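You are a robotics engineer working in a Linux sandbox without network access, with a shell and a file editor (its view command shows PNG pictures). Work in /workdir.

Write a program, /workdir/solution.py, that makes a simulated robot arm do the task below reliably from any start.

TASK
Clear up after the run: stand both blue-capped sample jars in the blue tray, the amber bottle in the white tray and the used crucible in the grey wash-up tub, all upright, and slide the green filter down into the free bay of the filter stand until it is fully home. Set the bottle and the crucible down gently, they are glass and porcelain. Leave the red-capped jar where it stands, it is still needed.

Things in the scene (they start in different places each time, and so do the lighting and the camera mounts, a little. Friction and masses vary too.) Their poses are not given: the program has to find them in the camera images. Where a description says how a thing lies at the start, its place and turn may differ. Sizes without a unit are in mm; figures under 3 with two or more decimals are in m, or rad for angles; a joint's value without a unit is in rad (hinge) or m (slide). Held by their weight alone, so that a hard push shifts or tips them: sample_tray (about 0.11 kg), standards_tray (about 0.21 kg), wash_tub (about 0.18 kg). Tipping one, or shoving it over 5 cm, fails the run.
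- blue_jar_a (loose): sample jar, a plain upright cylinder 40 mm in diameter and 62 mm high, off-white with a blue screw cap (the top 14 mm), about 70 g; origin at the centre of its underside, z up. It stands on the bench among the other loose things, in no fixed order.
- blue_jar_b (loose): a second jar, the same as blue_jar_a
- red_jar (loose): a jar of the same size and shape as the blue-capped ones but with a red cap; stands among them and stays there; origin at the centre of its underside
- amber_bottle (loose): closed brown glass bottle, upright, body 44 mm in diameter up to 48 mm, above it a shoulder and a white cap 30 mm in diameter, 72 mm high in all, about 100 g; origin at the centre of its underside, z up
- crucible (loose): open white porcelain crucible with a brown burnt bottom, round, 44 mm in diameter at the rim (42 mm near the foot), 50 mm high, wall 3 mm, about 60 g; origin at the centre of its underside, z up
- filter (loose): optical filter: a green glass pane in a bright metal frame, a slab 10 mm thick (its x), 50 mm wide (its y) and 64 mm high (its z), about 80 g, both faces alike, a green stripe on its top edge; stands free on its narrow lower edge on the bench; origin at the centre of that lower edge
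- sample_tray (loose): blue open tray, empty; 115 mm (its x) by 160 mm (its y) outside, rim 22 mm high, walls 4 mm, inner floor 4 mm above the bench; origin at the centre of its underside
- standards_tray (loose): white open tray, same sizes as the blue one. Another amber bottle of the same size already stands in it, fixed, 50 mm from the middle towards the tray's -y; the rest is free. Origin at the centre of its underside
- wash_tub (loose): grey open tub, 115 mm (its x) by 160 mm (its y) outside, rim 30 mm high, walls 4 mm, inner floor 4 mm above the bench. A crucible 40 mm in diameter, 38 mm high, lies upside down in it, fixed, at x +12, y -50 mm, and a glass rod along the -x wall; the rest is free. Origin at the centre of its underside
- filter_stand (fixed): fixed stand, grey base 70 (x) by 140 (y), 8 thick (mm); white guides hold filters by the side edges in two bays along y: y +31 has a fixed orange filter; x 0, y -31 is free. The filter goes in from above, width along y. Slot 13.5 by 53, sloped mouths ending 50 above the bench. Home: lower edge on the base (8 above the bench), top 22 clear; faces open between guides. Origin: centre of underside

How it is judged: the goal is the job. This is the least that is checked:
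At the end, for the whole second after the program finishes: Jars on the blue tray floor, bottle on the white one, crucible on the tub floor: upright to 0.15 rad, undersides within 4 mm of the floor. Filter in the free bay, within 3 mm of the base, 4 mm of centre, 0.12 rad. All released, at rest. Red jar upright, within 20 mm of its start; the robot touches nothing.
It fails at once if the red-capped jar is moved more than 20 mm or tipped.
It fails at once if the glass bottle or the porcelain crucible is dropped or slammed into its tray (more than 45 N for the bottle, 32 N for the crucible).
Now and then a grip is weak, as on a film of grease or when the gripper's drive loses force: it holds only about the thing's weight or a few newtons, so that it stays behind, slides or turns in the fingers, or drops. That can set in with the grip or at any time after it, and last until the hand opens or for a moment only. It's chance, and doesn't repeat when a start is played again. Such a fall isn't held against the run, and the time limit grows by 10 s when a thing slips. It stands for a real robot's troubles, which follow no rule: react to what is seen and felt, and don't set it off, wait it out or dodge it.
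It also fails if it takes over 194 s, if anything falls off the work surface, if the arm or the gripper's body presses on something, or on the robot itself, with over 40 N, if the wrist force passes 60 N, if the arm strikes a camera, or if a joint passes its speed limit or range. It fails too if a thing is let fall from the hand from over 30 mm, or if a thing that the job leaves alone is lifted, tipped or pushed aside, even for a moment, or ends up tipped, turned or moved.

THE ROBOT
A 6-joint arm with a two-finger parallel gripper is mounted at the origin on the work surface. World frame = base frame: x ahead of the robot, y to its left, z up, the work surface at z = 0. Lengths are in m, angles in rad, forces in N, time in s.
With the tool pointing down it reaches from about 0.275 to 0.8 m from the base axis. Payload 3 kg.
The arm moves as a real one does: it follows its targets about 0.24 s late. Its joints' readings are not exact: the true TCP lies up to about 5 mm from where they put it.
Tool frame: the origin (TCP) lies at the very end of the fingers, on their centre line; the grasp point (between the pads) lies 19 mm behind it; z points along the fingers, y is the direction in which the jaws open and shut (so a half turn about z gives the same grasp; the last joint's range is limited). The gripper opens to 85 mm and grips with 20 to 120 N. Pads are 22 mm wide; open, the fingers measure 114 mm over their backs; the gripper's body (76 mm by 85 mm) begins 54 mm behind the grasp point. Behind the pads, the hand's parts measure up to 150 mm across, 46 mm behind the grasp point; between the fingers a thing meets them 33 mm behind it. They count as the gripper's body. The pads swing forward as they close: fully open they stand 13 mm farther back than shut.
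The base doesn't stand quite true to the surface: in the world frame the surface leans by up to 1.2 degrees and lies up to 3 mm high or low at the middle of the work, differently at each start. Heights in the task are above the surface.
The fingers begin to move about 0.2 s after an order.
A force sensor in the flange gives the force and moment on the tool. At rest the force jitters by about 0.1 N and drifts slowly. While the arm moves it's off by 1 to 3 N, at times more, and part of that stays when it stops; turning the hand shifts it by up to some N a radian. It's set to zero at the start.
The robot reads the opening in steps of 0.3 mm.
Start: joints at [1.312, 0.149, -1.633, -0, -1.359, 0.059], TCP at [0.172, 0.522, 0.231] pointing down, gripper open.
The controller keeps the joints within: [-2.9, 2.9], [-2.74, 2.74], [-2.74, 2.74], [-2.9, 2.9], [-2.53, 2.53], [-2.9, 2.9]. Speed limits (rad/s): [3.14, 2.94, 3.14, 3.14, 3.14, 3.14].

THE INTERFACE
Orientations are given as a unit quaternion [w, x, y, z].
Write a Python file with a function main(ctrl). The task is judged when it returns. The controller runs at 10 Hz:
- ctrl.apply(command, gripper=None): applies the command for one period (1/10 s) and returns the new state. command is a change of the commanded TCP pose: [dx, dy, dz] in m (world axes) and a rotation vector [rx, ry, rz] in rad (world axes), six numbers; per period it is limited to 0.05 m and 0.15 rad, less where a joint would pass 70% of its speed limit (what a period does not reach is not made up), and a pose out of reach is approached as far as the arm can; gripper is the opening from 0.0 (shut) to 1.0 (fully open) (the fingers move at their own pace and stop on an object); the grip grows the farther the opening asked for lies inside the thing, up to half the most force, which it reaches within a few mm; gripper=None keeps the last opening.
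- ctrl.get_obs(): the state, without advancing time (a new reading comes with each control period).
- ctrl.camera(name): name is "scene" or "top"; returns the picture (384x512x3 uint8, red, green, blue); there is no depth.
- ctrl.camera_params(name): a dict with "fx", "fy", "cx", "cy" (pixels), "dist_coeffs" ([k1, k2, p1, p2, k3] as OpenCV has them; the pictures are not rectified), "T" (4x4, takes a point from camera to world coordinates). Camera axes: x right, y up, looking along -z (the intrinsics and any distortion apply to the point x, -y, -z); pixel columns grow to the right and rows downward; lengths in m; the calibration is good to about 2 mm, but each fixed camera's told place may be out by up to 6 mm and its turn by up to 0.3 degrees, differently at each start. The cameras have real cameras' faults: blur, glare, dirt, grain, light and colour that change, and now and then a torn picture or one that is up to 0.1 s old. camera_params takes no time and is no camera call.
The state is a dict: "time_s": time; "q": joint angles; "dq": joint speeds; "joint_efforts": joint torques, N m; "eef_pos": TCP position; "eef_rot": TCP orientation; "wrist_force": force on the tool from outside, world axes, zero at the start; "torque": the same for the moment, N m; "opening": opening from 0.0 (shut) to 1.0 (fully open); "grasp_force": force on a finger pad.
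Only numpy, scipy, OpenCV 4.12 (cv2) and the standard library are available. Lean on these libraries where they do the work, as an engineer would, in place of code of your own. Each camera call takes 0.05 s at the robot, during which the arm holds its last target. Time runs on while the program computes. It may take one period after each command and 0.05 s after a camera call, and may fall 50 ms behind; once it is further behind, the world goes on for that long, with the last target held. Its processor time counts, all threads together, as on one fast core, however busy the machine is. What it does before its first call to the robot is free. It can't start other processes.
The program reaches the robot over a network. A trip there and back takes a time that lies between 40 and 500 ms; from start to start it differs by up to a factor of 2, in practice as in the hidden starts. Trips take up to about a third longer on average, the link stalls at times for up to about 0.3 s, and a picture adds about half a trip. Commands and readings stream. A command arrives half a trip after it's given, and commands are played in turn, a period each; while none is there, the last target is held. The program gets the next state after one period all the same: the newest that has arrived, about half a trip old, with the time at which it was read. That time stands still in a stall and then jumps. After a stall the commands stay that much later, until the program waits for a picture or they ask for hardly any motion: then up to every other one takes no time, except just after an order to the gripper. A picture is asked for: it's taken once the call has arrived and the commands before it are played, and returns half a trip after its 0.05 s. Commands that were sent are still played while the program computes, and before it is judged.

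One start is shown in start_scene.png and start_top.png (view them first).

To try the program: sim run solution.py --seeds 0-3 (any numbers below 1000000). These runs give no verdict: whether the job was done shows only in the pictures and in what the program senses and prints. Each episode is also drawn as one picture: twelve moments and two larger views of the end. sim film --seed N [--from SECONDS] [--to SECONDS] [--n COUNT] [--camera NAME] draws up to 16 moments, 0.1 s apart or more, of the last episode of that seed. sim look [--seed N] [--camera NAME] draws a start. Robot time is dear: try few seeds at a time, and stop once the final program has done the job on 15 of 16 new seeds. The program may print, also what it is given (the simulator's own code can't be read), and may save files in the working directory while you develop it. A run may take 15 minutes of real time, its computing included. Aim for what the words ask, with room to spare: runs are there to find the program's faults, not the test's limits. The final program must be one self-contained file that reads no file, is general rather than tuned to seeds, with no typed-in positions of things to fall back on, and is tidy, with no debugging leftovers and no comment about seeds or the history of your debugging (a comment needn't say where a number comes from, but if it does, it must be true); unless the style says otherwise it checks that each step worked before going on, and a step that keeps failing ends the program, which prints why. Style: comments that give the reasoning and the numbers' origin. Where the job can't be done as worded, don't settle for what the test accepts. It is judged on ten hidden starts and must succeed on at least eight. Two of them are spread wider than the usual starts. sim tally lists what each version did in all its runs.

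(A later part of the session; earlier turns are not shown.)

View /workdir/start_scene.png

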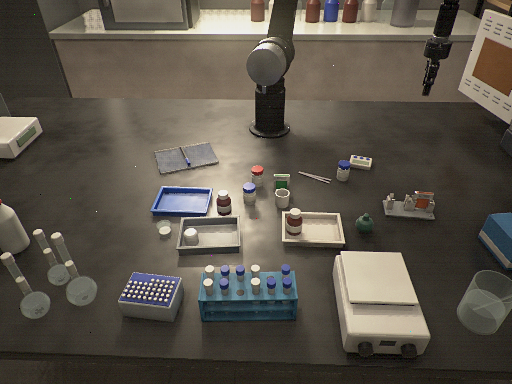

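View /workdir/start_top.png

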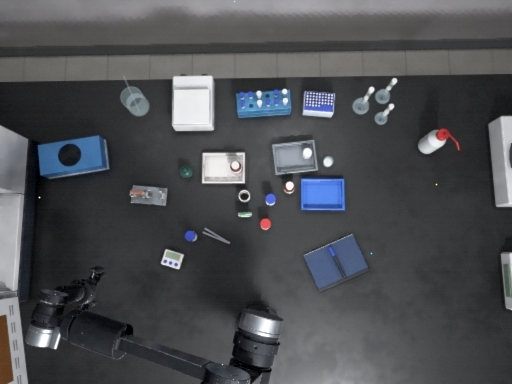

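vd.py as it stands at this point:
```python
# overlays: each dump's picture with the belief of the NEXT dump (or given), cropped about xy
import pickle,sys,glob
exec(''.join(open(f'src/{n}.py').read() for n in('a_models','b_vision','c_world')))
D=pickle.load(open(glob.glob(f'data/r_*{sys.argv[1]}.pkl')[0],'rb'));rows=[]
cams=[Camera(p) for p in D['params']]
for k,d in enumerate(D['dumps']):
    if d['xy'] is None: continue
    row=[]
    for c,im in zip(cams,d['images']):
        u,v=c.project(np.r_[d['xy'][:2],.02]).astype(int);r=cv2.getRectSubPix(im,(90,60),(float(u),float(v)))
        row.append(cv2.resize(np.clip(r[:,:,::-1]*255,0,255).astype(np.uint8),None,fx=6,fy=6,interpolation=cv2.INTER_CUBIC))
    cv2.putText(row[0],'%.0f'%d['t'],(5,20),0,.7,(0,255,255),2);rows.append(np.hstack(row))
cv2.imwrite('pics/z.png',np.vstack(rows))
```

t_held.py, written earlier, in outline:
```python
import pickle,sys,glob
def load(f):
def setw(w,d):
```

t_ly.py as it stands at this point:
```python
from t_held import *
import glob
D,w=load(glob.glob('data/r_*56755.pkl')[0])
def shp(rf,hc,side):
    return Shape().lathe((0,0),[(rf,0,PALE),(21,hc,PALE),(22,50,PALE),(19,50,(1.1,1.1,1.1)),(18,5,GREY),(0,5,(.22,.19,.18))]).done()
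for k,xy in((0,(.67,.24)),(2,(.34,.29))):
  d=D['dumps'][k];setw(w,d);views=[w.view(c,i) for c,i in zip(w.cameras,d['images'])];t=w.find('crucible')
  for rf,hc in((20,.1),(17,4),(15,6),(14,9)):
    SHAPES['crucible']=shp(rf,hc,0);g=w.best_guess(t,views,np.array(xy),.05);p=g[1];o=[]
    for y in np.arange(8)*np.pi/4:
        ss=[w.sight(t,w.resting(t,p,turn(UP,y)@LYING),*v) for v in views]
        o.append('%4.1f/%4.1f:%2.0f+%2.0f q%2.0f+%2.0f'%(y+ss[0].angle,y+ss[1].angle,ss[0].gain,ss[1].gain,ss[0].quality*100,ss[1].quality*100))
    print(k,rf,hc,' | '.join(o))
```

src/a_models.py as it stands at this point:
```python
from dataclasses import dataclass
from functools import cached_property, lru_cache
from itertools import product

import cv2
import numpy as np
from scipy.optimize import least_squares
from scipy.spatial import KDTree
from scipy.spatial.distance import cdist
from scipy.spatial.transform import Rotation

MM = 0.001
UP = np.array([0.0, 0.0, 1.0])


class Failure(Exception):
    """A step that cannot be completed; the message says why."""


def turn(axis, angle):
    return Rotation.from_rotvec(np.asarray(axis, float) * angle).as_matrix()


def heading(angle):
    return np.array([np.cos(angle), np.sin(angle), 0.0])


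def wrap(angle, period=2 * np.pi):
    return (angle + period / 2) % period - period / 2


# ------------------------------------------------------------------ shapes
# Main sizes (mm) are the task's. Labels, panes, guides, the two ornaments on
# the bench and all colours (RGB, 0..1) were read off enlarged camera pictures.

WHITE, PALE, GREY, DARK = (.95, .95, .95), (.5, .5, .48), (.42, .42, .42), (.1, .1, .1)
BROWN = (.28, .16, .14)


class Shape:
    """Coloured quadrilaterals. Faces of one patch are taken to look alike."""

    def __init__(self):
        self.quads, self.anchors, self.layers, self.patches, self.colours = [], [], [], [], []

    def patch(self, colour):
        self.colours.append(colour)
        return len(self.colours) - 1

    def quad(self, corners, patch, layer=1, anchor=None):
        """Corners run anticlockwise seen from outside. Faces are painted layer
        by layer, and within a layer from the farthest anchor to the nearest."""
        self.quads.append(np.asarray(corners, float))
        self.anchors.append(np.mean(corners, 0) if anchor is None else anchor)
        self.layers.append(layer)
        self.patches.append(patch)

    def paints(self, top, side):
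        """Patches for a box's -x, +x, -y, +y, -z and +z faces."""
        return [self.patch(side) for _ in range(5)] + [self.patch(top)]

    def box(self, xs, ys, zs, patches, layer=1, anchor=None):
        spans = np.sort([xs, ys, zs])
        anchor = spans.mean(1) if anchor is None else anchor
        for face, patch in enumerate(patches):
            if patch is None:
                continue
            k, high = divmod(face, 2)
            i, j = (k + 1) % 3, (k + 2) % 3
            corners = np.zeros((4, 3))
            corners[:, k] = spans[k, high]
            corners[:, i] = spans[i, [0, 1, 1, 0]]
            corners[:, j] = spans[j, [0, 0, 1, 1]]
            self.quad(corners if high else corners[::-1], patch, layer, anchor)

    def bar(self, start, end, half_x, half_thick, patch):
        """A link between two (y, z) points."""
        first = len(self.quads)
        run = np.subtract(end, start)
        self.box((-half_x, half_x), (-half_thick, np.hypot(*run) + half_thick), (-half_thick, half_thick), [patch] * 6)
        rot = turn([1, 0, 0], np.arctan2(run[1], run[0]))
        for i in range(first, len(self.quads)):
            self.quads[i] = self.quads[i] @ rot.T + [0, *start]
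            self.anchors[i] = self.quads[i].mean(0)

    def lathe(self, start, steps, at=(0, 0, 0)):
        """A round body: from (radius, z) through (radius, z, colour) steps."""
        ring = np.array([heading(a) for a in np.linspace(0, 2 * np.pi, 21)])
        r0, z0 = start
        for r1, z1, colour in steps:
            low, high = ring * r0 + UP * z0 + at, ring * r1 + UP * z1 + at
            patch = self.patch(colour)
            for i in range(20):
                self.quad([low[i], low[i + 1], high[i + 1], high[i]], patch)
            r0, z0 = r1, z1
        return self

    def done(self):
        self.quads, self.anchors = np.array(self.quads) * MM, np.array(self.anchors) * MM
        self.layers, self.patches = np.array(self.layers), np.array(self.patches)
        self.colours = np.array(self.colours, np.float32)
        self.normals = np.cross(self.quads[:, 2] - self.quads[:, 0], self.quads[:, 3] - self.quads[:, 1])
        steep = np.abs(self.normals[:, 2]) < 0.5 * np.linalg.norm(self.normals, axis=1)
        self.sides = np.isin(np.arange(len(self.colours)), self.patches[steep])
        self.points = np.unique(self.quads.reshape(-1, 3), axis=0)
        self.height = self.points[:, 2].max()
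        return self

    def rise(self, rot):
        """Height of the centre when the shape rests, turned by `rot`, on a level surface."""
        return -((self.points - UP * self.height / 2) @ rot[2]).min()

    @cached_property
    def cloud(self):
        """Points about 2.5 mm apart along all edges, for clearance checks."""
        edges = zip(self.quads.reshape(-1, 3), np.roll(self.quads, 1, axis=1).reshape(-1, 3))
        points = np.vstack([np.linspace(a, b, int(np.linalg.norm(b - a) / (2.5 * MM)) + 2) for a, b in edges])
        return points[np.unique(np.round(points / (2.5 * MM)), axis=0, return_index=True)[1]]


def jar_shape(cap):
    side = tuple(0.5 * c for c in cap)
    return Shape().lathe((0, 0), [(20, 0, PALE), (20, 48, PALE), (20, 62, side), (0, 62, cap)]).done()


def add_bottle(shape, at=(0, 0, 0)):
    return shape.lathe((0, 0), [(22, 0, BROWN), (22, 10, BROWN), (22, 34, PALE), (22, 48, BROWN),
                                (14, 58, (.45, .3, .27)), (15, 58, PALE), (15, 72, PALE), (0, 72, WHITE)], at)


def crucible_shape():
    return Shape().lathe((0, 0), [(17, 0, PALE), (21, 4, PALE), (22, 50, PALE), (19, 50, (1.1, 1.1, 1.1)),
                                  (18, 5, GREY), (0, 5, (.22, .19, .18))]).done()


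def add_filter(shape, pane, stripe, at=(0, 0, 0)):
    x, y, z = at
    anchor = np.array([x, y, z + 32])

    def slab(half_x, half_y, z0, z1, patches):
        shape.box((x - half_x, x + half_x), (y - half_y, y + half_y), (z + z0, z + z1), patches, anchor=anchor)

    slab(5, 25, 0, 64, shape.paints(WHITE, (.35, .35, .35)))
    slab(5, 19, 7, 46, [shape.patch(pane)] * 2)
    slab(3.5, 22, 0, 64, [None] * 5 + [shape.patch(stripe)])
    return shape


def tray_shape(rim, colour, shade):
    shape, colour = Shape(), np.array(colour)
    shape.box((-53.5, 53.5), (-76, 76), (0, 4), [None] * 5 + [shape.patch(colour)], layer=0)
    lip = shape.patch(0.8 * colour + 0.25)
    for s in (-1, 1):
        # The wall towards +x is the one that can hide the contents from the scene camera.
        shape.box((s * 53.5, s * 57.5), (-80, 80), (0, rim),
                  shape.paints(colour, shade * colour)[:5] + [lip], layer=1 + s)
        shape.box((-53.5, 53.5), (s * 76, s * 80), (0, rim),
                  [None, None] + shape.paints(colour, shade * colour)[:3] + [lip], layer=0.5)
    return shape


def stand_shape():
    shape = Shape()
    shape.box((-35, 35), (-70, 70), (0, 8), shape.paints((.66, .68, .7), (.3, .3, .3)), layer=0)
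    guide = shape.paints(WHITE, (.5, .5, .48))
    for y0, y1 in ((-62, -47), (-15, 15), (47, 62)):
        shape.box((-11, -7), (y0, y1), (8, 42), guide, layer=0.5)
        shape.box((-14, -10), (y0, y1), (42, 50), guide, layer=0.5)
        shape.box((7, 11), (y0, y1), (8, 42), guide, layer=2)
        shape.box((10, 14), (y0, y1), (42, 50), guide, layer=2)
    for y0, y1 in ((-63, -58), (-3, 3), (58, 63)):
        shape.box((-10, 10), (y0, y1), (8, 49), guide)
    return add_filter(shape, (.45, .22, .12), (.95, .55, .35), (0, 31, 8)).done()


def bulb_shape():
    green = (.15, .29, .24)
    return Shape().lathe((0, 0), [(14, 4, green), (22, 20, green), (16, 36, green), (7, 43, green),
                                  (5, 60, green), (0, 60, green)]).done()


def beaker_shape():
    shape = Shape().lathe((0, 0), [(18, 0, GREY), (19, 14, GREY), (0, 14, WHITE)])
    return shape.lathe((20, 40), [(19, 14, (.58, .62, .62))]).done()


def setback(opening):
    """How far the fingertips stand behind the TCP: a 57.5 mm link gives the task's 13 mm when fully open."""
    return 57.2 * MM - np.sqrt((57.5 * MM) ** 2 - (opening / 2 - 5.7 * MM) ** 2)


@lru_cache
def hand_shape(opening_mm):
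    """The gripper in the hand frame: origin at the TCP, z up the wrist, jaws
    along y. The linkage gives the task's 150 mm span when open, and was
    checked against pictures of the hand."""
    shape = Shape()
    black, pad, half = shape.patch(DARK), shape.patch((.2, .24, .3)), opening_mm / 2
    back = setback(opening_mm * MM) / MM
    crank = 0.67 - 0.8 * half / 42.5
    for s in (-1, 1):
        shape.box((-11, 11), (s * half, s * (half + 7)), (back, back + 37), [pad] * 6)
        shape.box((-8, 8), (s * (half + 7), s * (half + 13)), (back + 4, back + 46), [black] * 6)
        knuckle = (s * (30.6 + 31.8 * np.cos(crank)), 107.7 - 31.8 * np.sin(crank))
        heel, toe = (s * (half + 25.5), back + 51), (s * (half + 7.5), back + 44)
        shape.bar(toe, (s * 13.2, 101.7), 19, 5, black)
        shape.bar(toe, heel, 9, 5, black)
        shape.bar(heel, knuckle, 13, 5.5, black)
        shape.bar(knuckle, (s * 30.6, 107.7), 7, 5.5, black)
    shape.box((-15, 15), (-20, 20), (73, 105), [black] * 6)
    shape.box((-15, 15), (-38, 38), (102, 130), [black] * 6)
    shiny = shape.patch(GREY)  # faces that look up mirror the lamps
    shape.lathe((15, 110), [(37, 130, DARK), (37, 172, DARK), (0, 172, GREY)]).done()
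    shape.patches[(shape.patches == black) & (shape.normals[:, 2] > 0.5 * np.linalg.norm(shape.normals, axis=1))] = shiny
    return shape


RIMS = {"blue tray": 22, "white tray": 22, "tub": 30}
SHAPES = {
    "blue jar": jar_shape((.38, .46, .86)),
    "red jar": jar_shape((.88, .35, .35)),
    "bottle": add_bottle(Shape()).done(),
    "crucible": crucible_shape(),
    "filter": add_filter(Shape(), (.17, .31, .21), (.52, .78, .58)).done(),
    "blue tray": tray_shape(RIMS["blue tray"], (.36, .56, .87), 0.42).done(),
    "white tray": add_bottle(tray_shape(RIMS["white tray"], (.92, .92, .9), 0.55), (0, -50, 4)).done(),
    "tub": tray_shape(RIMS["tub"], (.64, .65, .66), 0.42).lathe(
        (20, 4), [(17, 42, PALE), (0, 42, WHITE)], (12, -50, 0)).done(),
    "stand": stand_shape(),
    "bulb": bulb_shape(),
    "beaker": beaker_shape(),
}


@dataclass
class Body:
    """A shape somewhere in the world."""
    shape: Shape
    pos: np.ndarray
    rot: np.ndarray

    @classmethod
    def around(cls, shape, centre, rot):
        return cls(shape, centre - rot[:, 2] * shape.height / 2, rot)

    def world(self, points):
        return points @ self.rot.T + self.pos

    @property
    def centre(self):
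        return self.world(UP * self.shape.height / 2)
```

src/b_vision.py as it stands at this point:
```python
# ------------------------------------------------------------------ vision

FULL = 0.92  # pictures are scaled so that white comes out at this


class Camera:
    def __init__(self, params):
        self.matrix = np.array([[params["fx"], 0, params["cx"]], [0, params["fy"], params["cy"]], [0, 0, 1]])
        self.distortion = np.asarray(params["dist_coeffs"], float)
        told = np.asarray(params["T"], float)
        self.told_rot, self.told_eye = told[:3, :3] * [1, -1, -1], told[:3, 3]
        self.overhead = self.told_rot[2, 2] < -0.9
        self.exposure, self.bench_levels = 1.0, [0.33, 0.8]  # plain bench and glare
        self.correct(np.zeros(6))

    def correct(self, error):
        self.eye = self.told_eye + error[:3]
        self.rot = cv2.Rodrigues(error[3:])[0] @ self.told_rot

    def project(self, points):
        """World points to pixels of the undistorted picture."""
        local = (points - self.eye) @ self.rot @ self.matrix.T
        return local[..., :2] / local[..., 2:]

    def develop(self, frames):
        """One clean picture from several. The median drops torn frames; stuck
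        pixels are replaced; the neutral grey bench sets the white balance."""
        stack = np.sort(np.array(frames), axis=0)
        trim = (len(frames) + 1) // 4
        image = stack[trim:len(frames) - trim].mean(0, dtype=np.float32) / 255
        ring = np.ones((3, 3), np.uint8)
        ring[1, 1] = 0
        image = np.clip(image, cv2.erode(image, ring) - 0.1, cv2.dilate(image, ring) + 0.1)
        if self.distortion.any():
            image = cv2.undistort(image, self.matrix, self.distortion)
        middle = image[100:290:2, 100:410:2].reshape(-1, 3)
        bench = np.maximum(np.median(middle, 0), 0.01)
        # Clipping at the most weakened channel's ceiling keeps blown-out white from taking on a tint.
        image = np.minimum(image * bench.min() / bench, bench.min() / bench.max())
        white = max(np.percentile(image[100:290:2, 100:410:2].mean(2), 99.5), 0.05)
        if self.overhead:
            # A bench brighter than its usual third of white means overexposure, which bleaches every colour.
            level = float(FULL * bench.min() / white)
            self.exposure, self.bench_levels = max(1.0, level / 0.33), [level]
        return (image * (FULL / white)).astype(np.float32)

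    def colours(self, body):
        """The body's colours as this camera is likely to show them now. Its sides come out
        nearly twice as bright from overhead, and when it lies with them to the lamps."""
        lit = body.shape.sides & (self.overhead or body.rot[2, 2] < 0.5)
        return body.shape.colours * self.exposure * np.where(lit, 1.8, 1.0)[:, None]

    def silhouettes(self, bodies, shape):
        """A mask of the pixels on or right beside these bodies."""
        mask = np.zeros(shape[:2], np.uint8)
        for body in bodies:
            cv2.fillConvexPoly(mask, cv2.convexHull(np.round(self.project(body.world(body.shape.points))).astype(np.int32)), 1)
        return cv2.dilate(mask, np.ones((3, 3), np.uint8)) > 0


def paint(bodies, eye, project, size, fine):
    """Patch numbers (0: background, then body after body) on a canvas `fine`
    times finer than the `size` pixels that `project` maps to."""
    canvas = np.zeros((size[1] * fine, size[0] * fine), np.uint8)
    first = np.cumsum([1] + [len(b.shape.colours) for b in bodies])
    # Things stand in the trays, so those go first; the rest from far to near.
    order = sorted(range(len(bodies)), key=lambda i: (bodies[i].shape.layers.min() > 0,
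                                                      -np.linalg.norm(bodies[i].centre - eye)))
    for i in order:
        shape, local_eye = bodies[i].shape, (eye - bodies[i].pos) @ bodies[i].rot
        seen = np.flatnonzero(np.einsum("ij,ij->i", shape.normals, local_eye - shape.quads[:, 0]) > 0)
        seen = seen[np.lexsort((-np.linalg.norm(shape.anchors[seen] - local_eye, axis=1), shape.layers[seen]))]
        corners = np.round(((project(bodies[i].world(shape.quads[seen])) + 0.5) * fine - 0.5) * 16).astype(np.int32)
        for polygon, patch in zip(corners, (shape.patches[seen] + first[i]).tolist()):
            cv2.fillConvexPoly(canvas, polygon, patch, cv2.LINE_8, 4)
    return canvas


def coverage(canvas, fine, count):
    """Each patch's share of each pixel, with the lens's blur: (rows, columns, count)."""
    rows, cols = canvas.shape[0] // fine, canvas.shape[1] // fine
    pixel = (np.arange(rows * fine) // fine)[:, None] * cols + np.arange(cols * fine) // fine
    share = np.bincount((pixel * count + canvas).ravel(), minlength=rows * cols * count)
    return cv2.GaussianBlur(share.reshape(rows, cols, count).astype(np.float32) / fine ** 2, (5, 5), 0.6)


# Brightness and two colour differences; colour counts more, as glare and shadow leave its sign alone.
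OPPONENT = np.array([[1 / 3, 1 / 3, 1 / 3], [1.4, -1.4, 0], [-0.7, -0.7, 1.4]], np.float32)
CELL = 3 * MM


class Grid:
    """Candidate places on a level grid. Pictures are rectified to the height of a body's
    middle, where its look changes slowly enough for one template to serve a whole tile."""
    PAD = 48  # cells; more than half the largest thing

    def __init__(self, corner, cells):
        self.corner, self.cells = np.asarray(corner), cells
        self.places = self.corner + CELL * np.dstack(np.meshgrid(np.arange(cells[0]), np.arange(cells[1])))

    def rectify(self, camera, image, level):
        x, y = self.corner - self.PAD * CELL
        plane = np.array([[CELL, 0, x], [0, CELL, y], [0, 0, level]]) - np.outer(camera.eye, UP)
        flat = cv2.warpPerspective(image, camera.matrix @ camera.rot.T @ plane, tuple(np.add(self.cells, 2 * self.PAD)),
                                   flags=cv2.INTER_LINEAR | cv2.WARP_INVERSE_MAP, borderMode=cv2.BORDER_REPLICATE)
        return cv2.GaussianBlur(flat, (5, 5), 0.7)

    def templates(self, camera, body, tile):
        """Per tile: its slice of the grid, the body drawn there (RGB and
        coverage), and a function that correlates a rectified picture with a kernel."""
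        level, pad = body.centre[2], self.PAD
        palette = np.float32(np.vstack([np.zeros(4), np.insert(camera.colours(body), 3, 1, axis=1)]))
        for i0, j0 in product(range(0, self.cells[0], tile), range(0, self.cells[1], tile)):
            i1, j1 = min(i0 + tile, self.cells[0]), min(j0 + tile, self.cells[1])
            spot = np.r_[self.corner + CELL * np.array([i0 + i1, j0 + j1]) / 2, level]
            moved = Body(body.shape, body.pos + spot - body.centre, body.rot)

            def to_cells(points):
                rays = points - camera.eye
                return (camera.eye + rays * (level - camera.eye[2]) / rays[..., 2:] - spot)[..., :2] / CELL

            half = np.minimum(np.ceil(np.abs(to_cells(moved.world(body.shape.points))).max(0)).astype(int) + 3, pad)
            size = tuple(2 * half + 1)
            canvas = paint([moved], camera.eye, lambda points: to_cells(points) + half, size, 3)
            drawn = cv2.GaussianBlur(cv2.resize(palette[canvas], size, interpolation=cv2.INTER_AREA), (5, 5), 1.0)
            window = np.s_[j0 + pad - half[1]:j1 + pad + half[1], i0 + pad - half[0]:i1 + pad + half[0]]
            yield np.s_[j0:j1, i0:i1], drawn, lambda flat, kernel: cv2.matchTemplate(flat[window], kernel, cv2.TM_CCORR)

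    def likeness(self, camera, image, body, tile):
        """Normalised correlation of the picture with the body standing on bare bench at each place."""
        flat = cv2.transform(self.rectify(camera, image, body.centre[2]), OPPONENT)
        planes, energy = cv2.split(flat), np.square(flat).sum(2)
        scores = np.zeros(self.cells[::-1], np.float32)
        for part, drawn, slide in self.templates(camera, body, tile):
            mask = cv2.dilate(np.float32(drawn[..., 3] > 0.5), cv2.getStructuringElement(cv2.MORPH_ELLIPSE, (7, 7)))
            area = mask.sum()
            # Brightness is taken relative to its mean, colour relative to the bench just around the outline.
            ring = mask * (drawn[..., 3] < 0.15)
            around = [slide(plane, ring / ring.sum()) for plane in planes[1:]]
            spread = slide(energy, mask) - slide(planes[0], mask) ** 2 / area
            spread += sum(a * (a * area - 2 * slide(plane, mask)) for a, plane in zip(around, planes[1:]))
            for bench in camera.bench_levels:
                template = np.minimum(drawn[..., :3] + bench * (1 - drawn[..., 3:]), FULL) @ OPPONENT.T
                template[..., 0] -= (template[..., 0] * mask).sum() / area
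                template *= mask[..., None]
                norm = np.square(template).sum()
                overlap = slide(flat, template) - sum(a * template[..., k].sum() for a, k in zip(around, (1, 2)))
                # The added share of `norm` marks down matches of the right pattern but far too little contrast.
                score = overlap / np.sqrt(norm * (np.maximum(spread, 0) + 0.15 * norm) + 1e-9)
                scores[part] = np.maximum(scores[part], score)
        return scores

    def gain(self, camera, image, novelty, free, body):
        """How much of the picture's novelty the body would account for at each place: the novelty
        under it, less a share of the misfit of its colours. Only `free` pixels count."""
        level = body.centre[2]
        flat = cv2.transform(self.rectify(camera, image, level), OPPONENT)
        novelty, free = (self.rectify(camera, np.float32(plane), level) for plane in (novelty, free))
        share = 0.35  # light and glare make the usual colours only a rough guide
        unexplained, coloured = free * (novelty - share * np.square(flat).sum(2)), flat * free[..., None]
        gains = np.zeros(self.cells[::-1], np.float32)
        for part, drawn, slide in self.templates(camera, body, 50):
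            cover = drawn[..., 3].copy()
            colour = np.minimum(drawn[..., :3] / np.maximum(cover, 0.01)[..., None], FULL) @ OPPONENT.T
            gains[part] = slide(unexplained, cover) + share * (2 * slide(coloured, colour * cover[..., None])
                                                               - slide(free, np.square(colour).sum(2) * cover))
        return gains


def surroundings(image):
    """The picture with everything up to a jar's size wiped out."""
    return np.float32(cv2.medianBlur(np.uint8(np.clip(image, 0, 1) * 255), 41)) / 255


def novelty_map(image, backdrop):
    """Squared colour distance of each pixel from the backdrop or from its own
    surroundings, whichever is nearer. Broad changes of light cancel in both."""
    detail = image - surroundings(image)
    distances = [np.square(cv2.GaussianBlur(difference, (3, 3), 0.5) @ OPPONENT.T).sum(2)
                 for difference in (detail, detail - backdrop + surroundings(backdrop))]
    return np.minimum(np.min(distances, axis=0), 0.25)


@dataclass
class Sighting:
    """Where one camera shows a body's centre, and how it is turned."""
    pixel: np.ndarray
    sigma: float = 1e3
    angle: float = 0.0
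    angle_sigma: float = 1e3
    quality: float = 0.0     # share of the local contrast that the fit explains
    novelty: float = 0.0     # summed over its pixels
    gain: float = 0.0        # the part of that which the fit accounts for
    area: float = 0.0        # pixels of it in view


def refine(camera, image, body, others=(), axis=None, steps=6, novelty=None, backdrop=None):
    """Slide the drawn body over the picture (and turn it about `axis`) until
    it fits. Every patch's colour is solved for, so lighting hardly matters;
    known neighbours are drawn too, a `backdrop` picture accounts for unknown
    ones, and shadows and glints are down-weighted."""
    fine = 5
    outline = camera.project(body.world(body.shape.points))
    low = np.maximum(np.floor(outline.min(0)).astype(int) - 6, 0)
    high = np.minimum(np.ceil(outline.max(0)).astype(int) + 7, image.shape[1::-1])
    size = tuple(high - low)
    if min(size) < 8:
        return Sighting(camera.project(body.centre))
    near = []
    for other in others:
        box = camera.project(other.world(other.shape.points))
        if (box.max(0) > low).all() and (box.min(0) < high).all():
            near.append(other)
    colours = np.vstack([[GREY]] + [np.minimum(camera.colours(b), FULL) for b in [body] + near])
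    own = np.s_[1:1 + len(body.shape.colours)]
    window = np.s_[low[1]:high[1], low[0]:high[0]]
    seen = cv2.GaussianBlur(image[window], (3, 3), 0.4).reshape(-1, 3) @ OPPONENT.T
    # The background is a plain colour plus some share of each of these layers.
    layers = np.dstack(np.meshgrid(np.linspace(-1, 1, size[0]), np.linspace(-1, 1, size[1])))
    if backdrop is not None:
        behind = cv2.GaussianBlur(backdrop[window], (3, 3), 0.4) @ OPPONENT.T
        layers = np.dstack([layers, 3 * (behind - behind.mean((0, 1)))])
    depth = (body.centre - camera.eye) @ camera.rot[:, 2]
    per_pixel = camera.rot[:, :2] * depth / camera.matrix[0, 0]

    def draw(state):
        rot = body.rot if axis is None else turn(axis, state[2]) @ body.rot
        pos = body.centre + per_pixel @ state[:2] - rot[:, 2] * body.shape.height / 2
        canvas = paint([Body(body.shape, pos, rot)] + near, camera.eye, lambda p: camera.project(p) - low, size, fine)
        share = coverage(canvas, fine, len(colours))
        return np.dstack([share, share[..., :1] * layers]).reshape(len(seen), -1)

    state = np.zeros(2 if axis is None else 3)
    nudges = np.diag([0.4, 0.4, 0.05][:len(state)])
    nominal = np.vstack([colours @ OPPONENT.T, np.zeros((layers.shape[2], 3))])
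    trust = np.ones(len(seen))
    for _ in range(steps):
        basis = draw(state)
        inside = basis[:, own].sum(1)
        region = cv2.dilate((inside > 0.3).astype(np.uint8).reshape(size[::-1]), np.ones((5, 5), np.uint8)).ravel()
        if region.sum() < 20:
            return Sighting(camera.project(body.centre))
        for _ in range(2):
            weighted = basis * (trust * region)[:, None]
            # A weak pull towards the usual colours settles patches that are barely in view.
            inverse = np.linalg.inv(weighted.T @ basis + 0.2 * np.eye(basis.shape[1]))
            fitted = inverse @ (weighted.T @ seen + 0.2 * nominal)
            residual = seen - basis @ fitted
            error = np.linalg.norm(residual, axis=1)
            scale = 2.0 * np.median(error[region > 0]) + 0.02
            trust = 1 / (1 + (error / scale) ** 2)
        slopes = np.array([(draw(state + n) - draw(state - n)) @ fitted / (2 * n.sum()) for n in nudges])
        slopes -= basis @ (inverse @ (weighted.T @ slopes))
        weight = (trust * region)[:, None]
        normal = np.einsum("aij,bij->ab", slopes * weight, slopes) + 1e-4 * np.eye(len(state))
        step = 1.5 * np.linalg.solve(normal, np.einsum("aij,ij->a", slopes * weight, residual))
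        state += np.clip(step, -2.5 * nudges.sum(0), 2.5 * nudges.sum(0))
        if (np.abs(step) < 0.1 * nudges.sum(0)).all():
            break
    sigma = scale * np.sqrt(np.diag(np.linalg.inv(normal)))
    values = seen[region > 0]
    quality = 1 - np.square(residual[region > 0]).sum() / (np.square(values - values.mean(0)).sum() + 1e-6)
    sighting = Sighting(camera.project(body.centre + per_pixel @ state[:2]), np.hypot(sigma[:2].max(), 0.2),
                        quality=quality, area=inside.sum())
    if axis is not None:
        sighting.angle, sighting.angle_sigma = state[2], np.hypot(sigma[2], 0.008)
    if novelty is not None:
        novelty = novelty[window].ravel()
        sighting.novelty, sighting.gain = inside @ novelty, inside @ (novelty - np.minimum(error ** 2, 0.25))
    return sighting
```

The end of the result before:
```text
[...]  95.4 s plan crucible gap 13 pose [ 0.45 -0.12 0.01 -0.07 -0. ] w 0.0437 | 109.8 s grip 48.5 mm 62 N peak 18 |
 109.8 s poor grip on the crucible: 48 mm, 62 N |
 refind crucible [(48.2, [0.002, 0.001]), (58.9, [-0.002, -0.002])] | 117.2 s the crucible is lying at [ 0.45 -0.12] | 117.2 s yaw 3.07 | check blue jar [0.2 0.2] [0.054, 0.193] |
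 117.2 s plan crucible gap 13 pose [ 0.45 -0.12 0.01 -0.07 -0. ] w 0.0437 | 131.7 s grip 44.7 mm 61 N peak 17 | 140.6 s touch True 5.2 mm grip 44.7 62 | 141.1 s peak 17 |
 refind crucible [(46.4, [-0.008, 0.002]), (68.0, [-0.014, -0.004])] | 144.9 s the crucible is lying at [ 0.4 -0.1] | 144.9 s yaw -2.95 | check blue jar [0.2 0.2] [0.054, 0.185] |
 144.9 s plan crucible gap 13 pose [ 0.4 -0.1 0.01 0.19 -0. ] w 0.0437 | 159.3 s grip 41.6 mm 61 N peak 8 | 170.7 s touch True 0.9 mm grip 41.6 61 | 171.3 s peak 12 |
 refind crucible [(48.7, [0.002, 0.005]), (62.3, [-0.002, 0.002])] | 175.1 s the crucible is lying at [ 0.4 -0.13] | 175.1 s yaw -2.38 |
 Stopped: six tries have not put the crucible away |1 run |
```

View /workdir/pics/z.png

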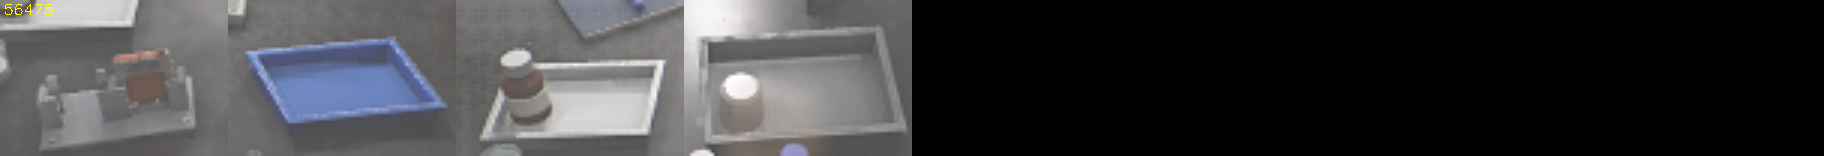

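```bash
cd /workdir; python3 - <<'E'
s=open('src/a_models.py').read()
s=s.replace('''    def lathe(self, start, steps, at=(0, 0, 0)):
        """A round body: from (radius, z) through (radius, z, colour) steps."""''','''    def lathe(self, start, steps, at=(0, 0, 0), bands=1):
        """A round body: from (radius, z) through (radius, z, colour) steps. Tall
        steps are split into `bands` patches from +x to -x, to allow for shading."""''')
s=s.replace('''            patch = self.patch(colour)
            for i in range(20):
                self.quad([low[i], low[i + 1], high[i + 1], high[i]], patch)''','''            patches = [self.patch(colour) for _ in range(bands if z1 - z0 > 30 else 1)]
            for i in range(20):
                self.quad([low[i], low[i + 1], high[i + 1], high[i]], patches[min(i, 19 - i) * len(patches) // 10])''')
s=s.replace("(0, 5, (.22, .19, .18))])","(0, 5, (.22, .19, .18))], bands=5)")
s=s.replace('''        self.points = np''','''        self.facing = np.zeros((len(self.colours), 3))  # each patch's mean normal; zero for a full ring
        np.add.at(self.facing, self.patches, self.normals / np.linalg.norm(self.normals, axis=1, keepdims=True))
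        self.facing /= np.maximum(np.bincount(self.patches, minlength=len(self.colours)), 1)[:, None]
        self.points = np''')
open('src/a_models.py','w').write(s)
s=open('src/b_vision.py').read()
a=s.index("        lit = body.shape.sides");b=s.index("    def silhouettes")
s=s[:a]+'''        shape, lying = body.shape, body.rot[2, 2] < 0.5
        light = np.where(shape.sides & (self.overhead or lying), 1.8, 1.0)
        if lying and not self.overhead:  # faces that look sideways stay dim
            facing = np.linalg.norm(shape.facing, axis=1) > 0.5
            light = np.where(facing, np.where(shape.sides, 1.0, 0.6) * (1 + 0.8 * shape.facing @ body.rot[2]), light)
        return shape.colours * self.exposure * light[:, None]

'''+s[b:]
open('src/b_vision.py','w').write(s)
E
python3 vd.py 56475; python3 -c "
import cv2,numpy as np;a=cv2.imread('/workdir/pics/z.png');r=[np.hstack([a[k+80:k+260,170:370],a[k+80:k+260,710:910]]) for k in range(0,len(a),360)];r+=[0*r[0]]*(8-len(r));cv2.imwrite('/workdir/pics/z.png',np.vstack([np.hstack(r[:4]),np.hstack(r[4:8])]))"
cat > t_ly.py <<'E'
from t_held import *
import glob
for i,ks in(('56755',(0,2)),('56475',(0,1,4,5,6))):
  D,w=load(glob.glob(f'data/r_*{i}.pkl')[0])
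  for k in ks:
    d=D['dumps'][k];setw(w,d);views=[w.view(c,i) for c,i in zip(w.cameras,d['images'])];t=w.find('crucible')
    g=w.best_guess(t,views,d['xy'],.06);p=g[1];o=[]
    for y in np.arange(8)*np.pi/4:
        ss=[w.sight(t,w.resting(t,p,turn(UP,y)@LYING),*v) for v in views]
        o.append('%4.1f/%4.1f:%2.0f q%2.0f+%2.0f'%(y+ss[0].angle,y+ss[1].angle,ss[0].gain+ss[1].gain,ss[0].quality*100,ss[1].quality*100))
    print(k,'%.1f'%np.arctan2(g[2][1,2],g[2][0,2]),' | '.join(o))
E
OMP_NUM_THREADS=1 python3 t_ly.py | grep -v DBG
```

View /workdir/pics/z.png

```text
0 2.4 -0.2/ 0.4:22 q57+53 |  0.7/ 0.4:18 q43+50 |  2.0/ 2.0:23 q85+66 |  2.0/ 2.0:23 q86+66 |  3.0/ 3.1:22 q58+47 |  3.5/ 3.8:20 q52+48 |  5.1/ 5.1:22 q80+62 |  5.1/ 5.1:23 q84+61
2 1.2 -0.1/-0.3:35 q64+62 |  1.2/ 1.2:44 q93+96 |  1.2/ 1.2:44 q93+96 |  1.9/ 2.7:36 q66+71 |  2.8/ 2.8:36 q69+67 |  4.4/ 4.3:44 q90+95 |  4.5/ 4.3:44 q91+95 |  5.0/ 5.9:37 q72+67
0 1.6 -0.0/-0.1:23 q70+71 |  1.4/ 1.4:26 q87+84 |  1.5/ 1.5:27 q88+93 |  1.6/ 2.3:22 q80+57 |  3.2/ 3.0:23 q70+71 |  4.6/ 4.4:25 q86+75 |  4.6/ 4.6:27 q88+90 |  4.8/ 5.3:22 q83+58
1 1.6 -0.0/-0.1:26 q67+73 |  1.4/ 1.4:30 q86+85 |  1.4/ 1.4:31 q88+95 |  1.6/ 2.4:25 q79+60 |  3.2/ 3.0:26 q68+73 |  4.6/ 4.5:29 q85+82 |  4.6/ 4.6:31 q86+92 |  4.8/ 5.4:26 q82+59
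4 1.6  0.0/-0.1:23 q69+72 |  1.4/ 1.2:24 q85+69 |  1.4/ 1.5:27 q88+92 |  1.6/ 2.4:22 q82+54 |  3.2/ 3.0:23 q68+72 |  4.6/ 4.2:24 q85+63 |  4.6/ 4.7:27 q87+89 |  4.8/ 5.1:23 q85+61
5 3.1  0.1/ 0.2:26 q87+92 |  0.2/ 0.3:26 q86+90 |  1.4/ 1.8:21 q75+75 |  2.4/ 2.2:20 q74+64 |  3.3/ 3.3:27 q90+95 |  3.3/ 3.4:26 q90+93 |  4.5/ 4.9:21 q75+74 |  5.5/ 5.4:20 q74+64
6 -2.4  0.5/ 0.0:22 q78+50 |  0.8/ 0.8:27 q89+95 |  1.0/ 1.1:25 q83+77 |  2.3/ 2.4:23 q70+84 |  3.8/ 3.2:23 q81+53 |  4.0/ 4.0:27 q88+93 |  4.0/ 4.2:25 q86+74 |  5.3/ 5.5:23 q70+84
```

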